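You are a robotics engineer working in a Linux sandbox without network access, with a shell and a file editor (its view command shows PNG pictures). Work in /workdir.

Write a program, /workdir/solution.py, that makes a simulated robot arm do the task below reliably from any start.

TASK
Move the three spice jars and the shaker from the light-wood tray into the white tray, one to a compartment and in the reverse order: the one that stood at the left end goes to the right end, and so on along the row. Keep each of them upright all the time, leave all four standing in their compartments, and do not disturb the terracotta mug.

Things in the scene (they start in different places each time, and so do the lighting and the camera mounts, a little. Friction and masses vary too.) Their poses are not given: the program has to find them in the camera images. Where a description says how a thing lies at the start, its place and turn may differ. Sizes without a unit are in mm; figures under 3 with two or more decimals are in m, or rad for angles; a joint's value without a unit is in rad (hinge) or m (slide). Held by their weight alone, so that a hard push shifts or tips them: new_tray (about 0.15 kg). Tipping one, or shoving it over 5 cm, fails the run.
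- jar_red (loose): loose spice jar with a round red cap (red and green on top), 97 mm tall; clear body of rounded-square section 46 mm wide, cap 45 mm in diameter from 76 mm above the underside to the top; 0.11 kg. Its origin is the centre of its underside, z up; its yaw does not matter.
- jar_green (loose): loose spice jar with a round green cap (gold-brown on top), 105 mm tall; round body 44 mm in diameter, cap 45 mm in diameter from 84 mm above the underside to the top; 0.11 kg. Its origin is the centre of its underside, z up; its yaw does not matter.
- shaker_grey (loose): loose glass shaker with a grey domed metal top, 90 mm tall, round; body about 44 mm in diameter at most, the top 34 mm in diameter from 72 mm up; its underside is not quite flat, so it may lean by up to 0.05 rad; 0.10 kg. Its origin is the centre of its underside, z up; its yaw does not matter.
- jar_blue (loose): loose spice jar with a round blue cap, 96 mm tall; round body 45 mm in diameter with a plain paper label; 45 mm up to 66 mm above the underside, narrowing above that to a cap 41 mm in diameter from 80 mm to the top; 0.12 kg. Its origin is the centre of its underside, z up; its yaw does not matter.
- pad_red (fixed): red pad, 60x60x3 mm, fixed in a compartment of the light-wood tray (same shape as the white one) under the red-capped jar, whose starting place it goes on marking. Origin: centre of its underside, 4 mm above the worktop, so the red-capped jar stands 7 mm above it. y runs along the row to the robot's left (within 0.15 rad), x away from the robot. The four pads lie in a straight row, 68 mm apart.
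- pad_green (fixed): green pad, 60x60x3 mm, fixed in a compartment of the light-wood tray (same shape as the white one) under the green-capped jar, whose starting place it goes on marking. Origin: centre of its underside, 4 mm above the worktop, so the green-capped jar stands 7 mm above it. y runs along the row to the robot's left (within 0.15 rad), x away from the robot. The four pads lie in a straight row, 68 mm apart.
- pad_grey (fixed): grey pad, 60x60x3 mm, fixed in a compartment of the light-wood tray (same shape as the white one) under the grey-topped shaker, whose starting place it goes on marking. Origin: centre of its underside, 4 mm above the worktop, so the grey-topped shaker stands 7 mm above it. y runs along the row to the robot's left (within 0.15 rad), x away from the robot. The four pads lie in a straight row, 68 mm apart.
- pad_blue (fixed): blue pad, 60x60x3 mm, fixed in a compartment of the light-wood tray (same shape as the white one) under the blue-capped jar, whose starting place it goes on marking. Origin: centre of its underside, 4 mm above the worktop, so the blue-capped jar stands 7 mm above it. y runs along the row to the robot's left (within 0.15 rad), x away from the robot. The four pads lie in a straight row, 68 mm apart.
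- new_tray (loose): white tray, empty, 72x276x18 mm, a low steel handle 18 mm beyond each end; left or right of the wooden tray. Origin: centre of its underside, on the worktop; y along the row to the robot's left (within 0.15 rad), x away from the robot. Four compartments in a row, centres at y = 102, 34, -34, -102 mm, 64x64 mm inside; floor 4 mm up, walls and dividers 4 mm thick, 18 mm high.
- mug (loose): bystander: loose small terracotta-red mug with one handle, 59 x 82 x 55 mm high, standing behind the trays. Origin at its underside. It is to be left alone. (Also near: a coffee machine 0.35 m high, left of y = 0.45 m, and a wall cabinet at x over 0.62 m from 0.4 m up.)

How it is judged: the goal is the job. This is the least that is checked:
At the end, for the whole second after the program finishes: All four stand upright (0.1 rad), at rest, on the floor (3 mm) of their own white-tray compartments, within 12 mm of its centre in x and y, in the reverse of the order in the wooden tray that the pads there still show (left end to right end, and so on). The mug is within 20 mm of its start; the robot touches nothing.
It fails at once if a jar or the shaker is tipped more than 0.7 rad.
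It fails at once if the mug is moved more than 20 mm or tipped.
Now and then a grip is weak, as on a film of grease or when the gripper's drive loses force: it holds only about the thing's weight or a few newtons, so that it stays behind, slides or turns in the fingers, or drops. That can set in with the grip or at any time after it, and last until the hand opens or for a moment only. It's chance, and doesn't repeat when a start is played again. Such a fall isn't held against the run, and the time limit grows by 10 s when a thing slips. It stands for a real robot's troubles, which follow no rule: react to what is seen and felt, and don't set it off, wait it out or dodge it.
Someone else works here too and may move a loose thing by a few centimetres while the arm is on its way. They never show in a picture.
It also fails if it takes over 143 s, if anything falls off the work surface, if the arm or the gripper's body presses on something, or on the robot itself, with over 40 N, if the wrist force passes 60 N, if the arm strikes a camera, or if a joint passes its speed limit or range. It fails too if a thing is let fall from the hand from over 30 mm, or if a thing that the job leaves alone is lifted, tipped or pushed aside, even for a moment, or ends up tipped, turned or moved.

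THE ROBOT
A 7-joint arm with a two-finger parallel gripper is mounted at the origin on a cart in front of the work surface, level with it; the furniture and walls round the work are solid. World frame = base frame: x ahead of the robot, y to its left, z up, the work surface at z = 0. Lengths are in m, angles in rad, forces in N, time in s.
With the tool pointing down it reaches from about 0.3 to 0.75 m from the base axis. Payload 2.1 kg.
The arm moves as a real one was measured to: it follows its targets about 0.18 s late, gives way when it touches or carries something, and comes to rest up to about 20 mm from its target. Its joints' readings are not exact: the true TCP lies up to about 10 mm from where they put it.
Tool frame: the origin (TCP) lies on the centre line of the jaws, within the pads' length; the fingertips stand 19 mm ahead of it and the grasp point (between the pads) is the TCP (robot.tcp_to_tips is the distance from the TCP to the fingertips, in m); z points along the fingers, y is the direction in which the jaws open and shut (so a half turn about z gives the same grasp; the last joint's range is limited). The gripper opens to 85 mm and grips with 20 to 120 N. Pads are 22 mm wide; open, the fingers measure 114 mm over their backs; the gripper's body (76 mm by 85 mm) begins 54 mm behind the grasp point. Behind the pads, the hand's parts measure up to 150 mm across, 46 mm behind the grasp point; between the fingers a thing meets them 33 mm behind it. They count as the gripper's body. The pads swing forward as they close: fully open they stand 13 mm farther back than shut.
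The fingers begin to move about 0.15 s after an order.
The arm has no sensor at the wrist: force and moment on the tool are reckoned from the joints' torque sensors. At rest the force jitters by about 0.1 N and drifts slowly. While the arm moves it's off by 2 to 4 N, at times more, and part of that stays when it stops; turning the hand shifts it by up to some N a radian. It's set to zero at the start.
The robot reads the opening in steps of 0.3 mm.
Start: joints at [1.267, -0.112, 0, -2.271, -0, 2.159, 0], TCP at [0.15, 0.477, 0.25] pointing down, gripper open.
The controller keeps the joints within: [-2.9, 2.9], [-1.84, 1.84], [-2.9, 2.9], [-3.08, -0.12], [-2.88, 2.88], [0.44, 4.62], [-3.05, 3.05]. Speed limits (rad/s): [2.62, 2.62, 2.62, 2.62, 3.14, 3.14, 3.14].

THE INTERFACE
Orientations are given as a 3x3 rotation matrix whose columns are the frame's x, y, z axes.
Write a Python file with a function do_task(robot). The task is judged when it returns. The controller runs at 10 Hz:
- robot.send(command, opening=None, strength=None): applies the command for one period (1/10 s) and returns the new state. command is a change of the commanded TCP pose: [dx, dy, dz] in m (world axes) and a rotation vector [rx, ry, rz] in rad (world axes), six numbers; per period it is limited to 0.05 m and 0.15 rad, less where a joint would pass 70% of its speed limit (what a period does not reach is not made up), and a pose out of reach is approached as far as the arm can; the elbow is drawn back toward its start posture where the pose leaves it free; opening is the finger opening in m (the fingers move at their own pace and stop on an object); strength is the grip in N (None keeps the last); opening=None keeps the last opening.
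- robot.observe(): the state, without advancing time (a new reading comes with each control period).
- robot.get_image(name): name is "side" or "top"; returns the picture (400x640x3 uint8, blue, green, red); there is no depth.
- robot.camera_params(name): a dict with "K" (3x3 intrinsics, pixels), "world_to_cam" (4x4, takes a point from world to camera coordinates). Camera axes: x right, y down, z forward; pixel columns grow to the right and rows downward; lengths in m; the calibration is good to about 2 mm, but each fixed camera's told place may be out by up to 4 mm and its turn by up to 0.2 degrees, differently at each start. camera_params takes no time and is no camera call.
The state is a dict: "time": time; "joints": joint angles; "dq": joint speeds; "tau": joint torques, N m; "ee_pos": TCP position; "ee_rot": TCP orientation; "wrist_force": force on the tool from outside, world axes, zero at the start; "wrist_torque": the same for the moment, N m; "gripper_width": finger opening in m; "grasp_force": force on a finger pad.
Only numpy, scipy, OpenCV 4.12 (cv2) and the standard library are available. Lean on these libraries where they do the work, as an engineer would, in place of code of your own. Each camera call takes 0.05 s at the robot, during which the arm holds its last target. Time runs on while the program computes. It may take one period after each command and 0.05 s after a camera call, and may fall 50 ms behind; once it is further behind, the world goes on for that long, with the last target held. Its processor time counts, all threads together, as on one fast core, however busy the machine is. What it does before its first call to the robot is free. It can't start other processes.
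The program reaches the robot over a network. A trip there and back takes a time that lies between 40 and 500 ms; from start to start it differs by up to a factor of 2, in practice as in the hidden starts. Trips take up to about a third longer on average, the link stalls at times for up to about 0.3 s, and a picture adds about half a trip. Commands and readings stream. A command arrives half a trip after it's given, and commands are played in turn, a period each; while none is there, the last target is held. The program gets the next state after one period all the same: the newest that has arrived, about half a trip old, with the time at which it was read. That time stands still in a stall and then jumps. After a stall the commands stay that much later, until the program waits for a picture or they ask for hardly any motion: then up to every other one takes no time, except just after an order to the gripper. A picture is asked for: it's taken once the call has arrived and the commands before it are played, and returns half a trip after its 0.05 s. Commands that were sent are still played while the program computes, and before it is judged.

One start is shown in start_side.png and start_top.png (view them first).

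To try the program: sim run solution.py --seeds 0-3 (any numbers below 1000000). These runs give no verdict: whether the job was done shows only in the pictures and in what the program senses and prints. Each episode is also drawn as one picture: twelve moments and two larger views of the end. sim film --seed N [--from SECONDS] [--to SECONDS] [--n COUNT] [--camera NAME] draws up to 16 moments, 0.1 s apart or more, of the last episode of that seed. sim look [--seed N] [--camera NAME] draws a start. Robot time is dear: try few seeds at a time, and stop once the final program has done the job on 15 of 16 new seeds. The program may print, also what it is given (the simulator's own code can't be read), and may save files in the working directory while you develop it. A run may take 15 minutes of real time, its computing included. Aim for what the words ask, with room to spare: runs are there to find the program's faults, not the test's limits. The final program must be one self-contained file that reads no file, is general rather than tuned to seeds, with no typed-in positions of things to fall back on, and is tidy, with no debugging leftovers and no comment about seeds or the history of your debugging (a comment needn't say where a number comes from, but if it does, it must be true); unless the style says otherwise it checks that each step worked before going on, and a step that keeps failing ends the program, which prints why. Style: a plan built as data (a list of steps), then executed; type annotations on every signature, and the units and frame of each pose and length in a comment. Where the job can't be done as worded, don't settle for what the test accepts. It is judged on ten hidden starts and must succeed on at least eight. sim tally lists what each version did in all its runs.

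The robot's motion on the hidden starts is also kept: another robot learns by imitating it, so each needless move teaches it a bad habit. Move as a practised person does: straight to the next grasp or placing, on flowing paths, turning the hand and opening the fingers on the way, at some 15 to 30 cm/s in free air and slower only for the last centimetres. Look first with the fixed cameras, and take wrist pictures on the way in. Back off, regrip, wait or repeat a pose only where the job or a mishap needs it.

View /workdir/start_side.png

View /workdir/start_top.png

```bash
cd /workdir; ls -la; sim --help; sim run --help; sim look --help; sim film --help; nproc; python3 -V
```

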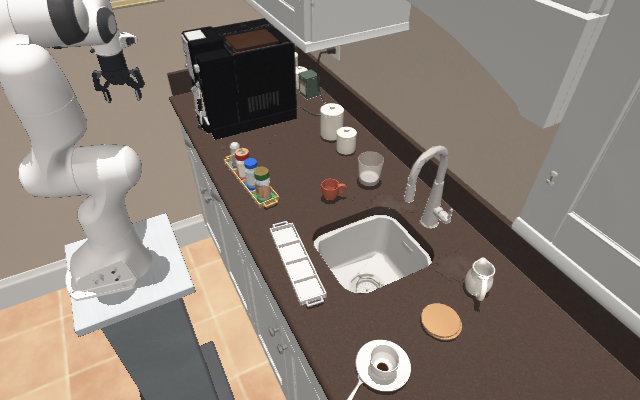

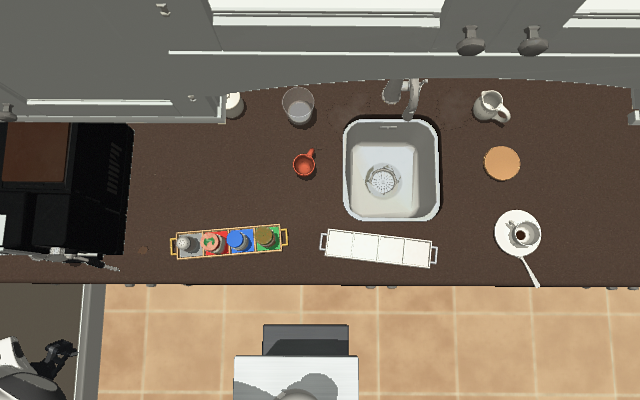

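```text
total 620
drwxr-xr-x  3 agent agent   4096 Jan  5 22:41 .
drwxr-xr-x 23 root  root    4096 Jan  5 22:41 ..
drwxr-xr-x  2 agent agent   4096 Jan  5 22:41 pics
-rw-r--r--  1 agent agent 312133 Jan  1  1970 start_side.png
-rw-r--r--  1 agent agent 303129 Jan  1  1970 start_top.png
usage: sim [-h] {run,look,film,tally} ...

positional arguments:
  {run,look,film,tally}

options:
  -h, --help            show this help message and exit
usage: sim run [-h] [--seeds SEEDS] [--film] program

positional arguments:
  program

options:
  -h, --help     show this help message and exit
  --seeds SEEDS
  --film
usage: sim look [-h] [--seed SEED] [--camera CAMERA]

options:
  -h, --help       show this help message and exit
  --seed SEED
  --camera CAMERA
usage: sim film [-h] [--seed SEED] [--from START] [--to STOP] [--n N]
                [--camera CAMERA]

options:
  -h, --help       show this help message and exit
  --seed SEED
  --from START
  --to STOP
  --n N
  --camera CAMERA
4
Python 3.13.15
```

```bash
cd /workdir; mkdir -p data; cat > cap.py <<'E'
import numpy as np, pickle, os, time
def do_task(robot):
    d={}
    s=robot.observe(); print(s, robot.tcp_to_tips)
    for n in ("top","side"):
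        d[n]=robot.get_image(n); d[n+"_p"]=robot.camera_params(n)
        print(robot.observe()["time"])
    d["top2"]=robot.get_image("top")
    print(d["top_p"],d["side_p"])
    k=len(os.listdir("data"))
    pickle.dump(d,open(f"data/c{time.time_ns()}.pkl","wb"))
E
time sim run cap.py --seeds 0-1; ls data pics; sim tally
```

```text
seed 0: ran (2.33 s)
  peaks (forces smoothed over 0.04 s; joint_speed as a share of its limit): {'wrist_N': 0.04, 'joint_speed': 0.0}
  printed:
    {'time': 0.0, 'joints': array([ 1.26699696e+00, -1.05114829e-01,  5.74656685e-06, -2.27052109e+00,
           -7.88620464e-08,  2.15918627e+00,  5.62198782e-06]), 'dq': array([-2.51910148e-03, -1.07738189e-03, -2.44453151e-03, -7.79866537e-05,
            1.07299910e-03,  3.97361354e-03,  6.61043724e-04]), 'tau': array([ -0.0354162 , -27.89230032,  -0.09351262,  23.35078261,
             0.65356463,   2.55397517,   0.04443643]), 'ee_pos': array([0.14944262, 0.47669409, 0.24719854]), 'ee_rot': array([[ 2.99141821e-01,  9.54206849e-01, -1.86001238e-03],
           [ 9.54188390e-01, -2.99147603e-01, -5.93533009e-03],
           [-6.21995088e-03,  7.03232845e-07, -9.99980656e-01]]), 'wrist_force': array([0., 0., 0.]), 'wrist_torque': array([-0.00220189, -0.00142426, -0.00331199]), 'grasp_force': 0.0, 'gripper_width': 0.08556} 0.019
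    0.2417
    0.6083
    {'K': array([[507.42206736,   0.        , 320.39186299],
           [  0.        , 507.42206736, 200.66327339],
           [  0.        ,   0.        ,   1.        ]]), 'world_to_cam': array([[ 0.00402889, -0.99998904,  0.00238683, -0.04070787],
           [-0.98597741, -0.00437062, -0.16682161,  0.55492398],
           [ 0.16683021, -0.00168125, -0.98598421,  1.26059971],
           [ 0.        ,  0.        ,  0.        ,  1.        ]])} {'K': array([[436.50433628,   0.        , 310.35439283],
           [  0.        , 436.50433628, 204.53295664],
           [  0.        ,   0.        ,   1.        ]]), 'world_to_cam': array([[ 0.87993628, -0.47478881, -0.01696255, -0.50489073],
           [-0.32931373, -0.58381145, -0.74210286,  0.16969399],
           [ 0.3424392 ,  0.65858923, -0.67007135,  1.19587345],
           [ 0.        ,  0.        ,  0.        ,  1.        ]])}
seed 1: ran (2.39 s)
  peaks (forces smoothed over 0.04 s; joint_speed as a share of its limit): {'wrist_N': 0.04, 'joint_speed': 0.0}
  printed:
    {'time': 0.0, 'joints': array([ 1.26700060e+00, -1.05111493e-01,  6.70422789e-07, -2.27052471e+00,
            9.49360938e-07,  2.15919589e+00, -1.57251213e-06]), 'dq': array([-0.00214745, -0.00013352,  0.00240438,  0.00212069,  0.00139203,
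            0.00204445,  0.00138918]), 'tau': array([ -0.03035222, -27.85461945,  -0.07539805,  23.39563748,
             0.68713028,   2.56844727,   0.04384645]), 'ee_pos': array([0.14944331, 0.47669467, 0.24719607]), 'ee_rot': array([[ 2.99136846e-01,  9.54208408e-01, -1.86054674e-03],
           [ 9.54189967e-01, -2.99142632e-01, -5.93236575e-03],
           [-6.21728212e-03, -7.25852944e-07, -9.99980673e-01]]), 'wrist_force': array([0., 0., 0.]), 'wrist_torque': array([ 0.0032683 , -0.00747773,  0.00221236]), 'grasp_force': 0.0, 'gripper_width': 0.08556} 0.019
    0.25
    0.6083
    {'K': array([[507.42206736,   0.        , 320.39186299],
           [  0.        , 507.42206736, 200.66327339],
           [  0.        ,   0.        ,   1.        ]]), 'world_to_cam': array([[-0.01920182, -0.99980183,  0.00525334, -0.04808575],
           [-0.98962649,  0.01825765, -0.14249935,  0.52650994],
           [ 0.1423752 , -0.00793509, -0.98978095,  1.27040854],
           [ 0.        ,  0.        ,  0.        ,  1.        ]])} {'K': array([[436.50433628,   0.        , 310.35439283],
           [  0.        , 436.50433628, 204.53295664],
           [  0.        ,   0.        ,   1.        ]]), 'world_to_cam': array([[ 0.88835715, -0.45909492, -0.0073094 , -0.51296948],
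           [-0.32302724, -0.61359194, -0.72052643,  0.14705566],
           [ 0.32630504,  0.64244594, -0.69338895,  1.21063499],
           [ 0.        ,  0.        ,  0.        ,  1.        ]])}
2 run
data:
c1799213676236917734.pkl
c1799213676366789336.pkl

pics:
version 1, cap.py: 2 runs, on seeds 0-1; peak wrist force 0 N, highest fall 0 mm, largest shift of a thing to be left alone 0 mm
The program as it stands hasn't run.

real	0m7.412s
user	0m0.022s
sys	0m0.004s
```

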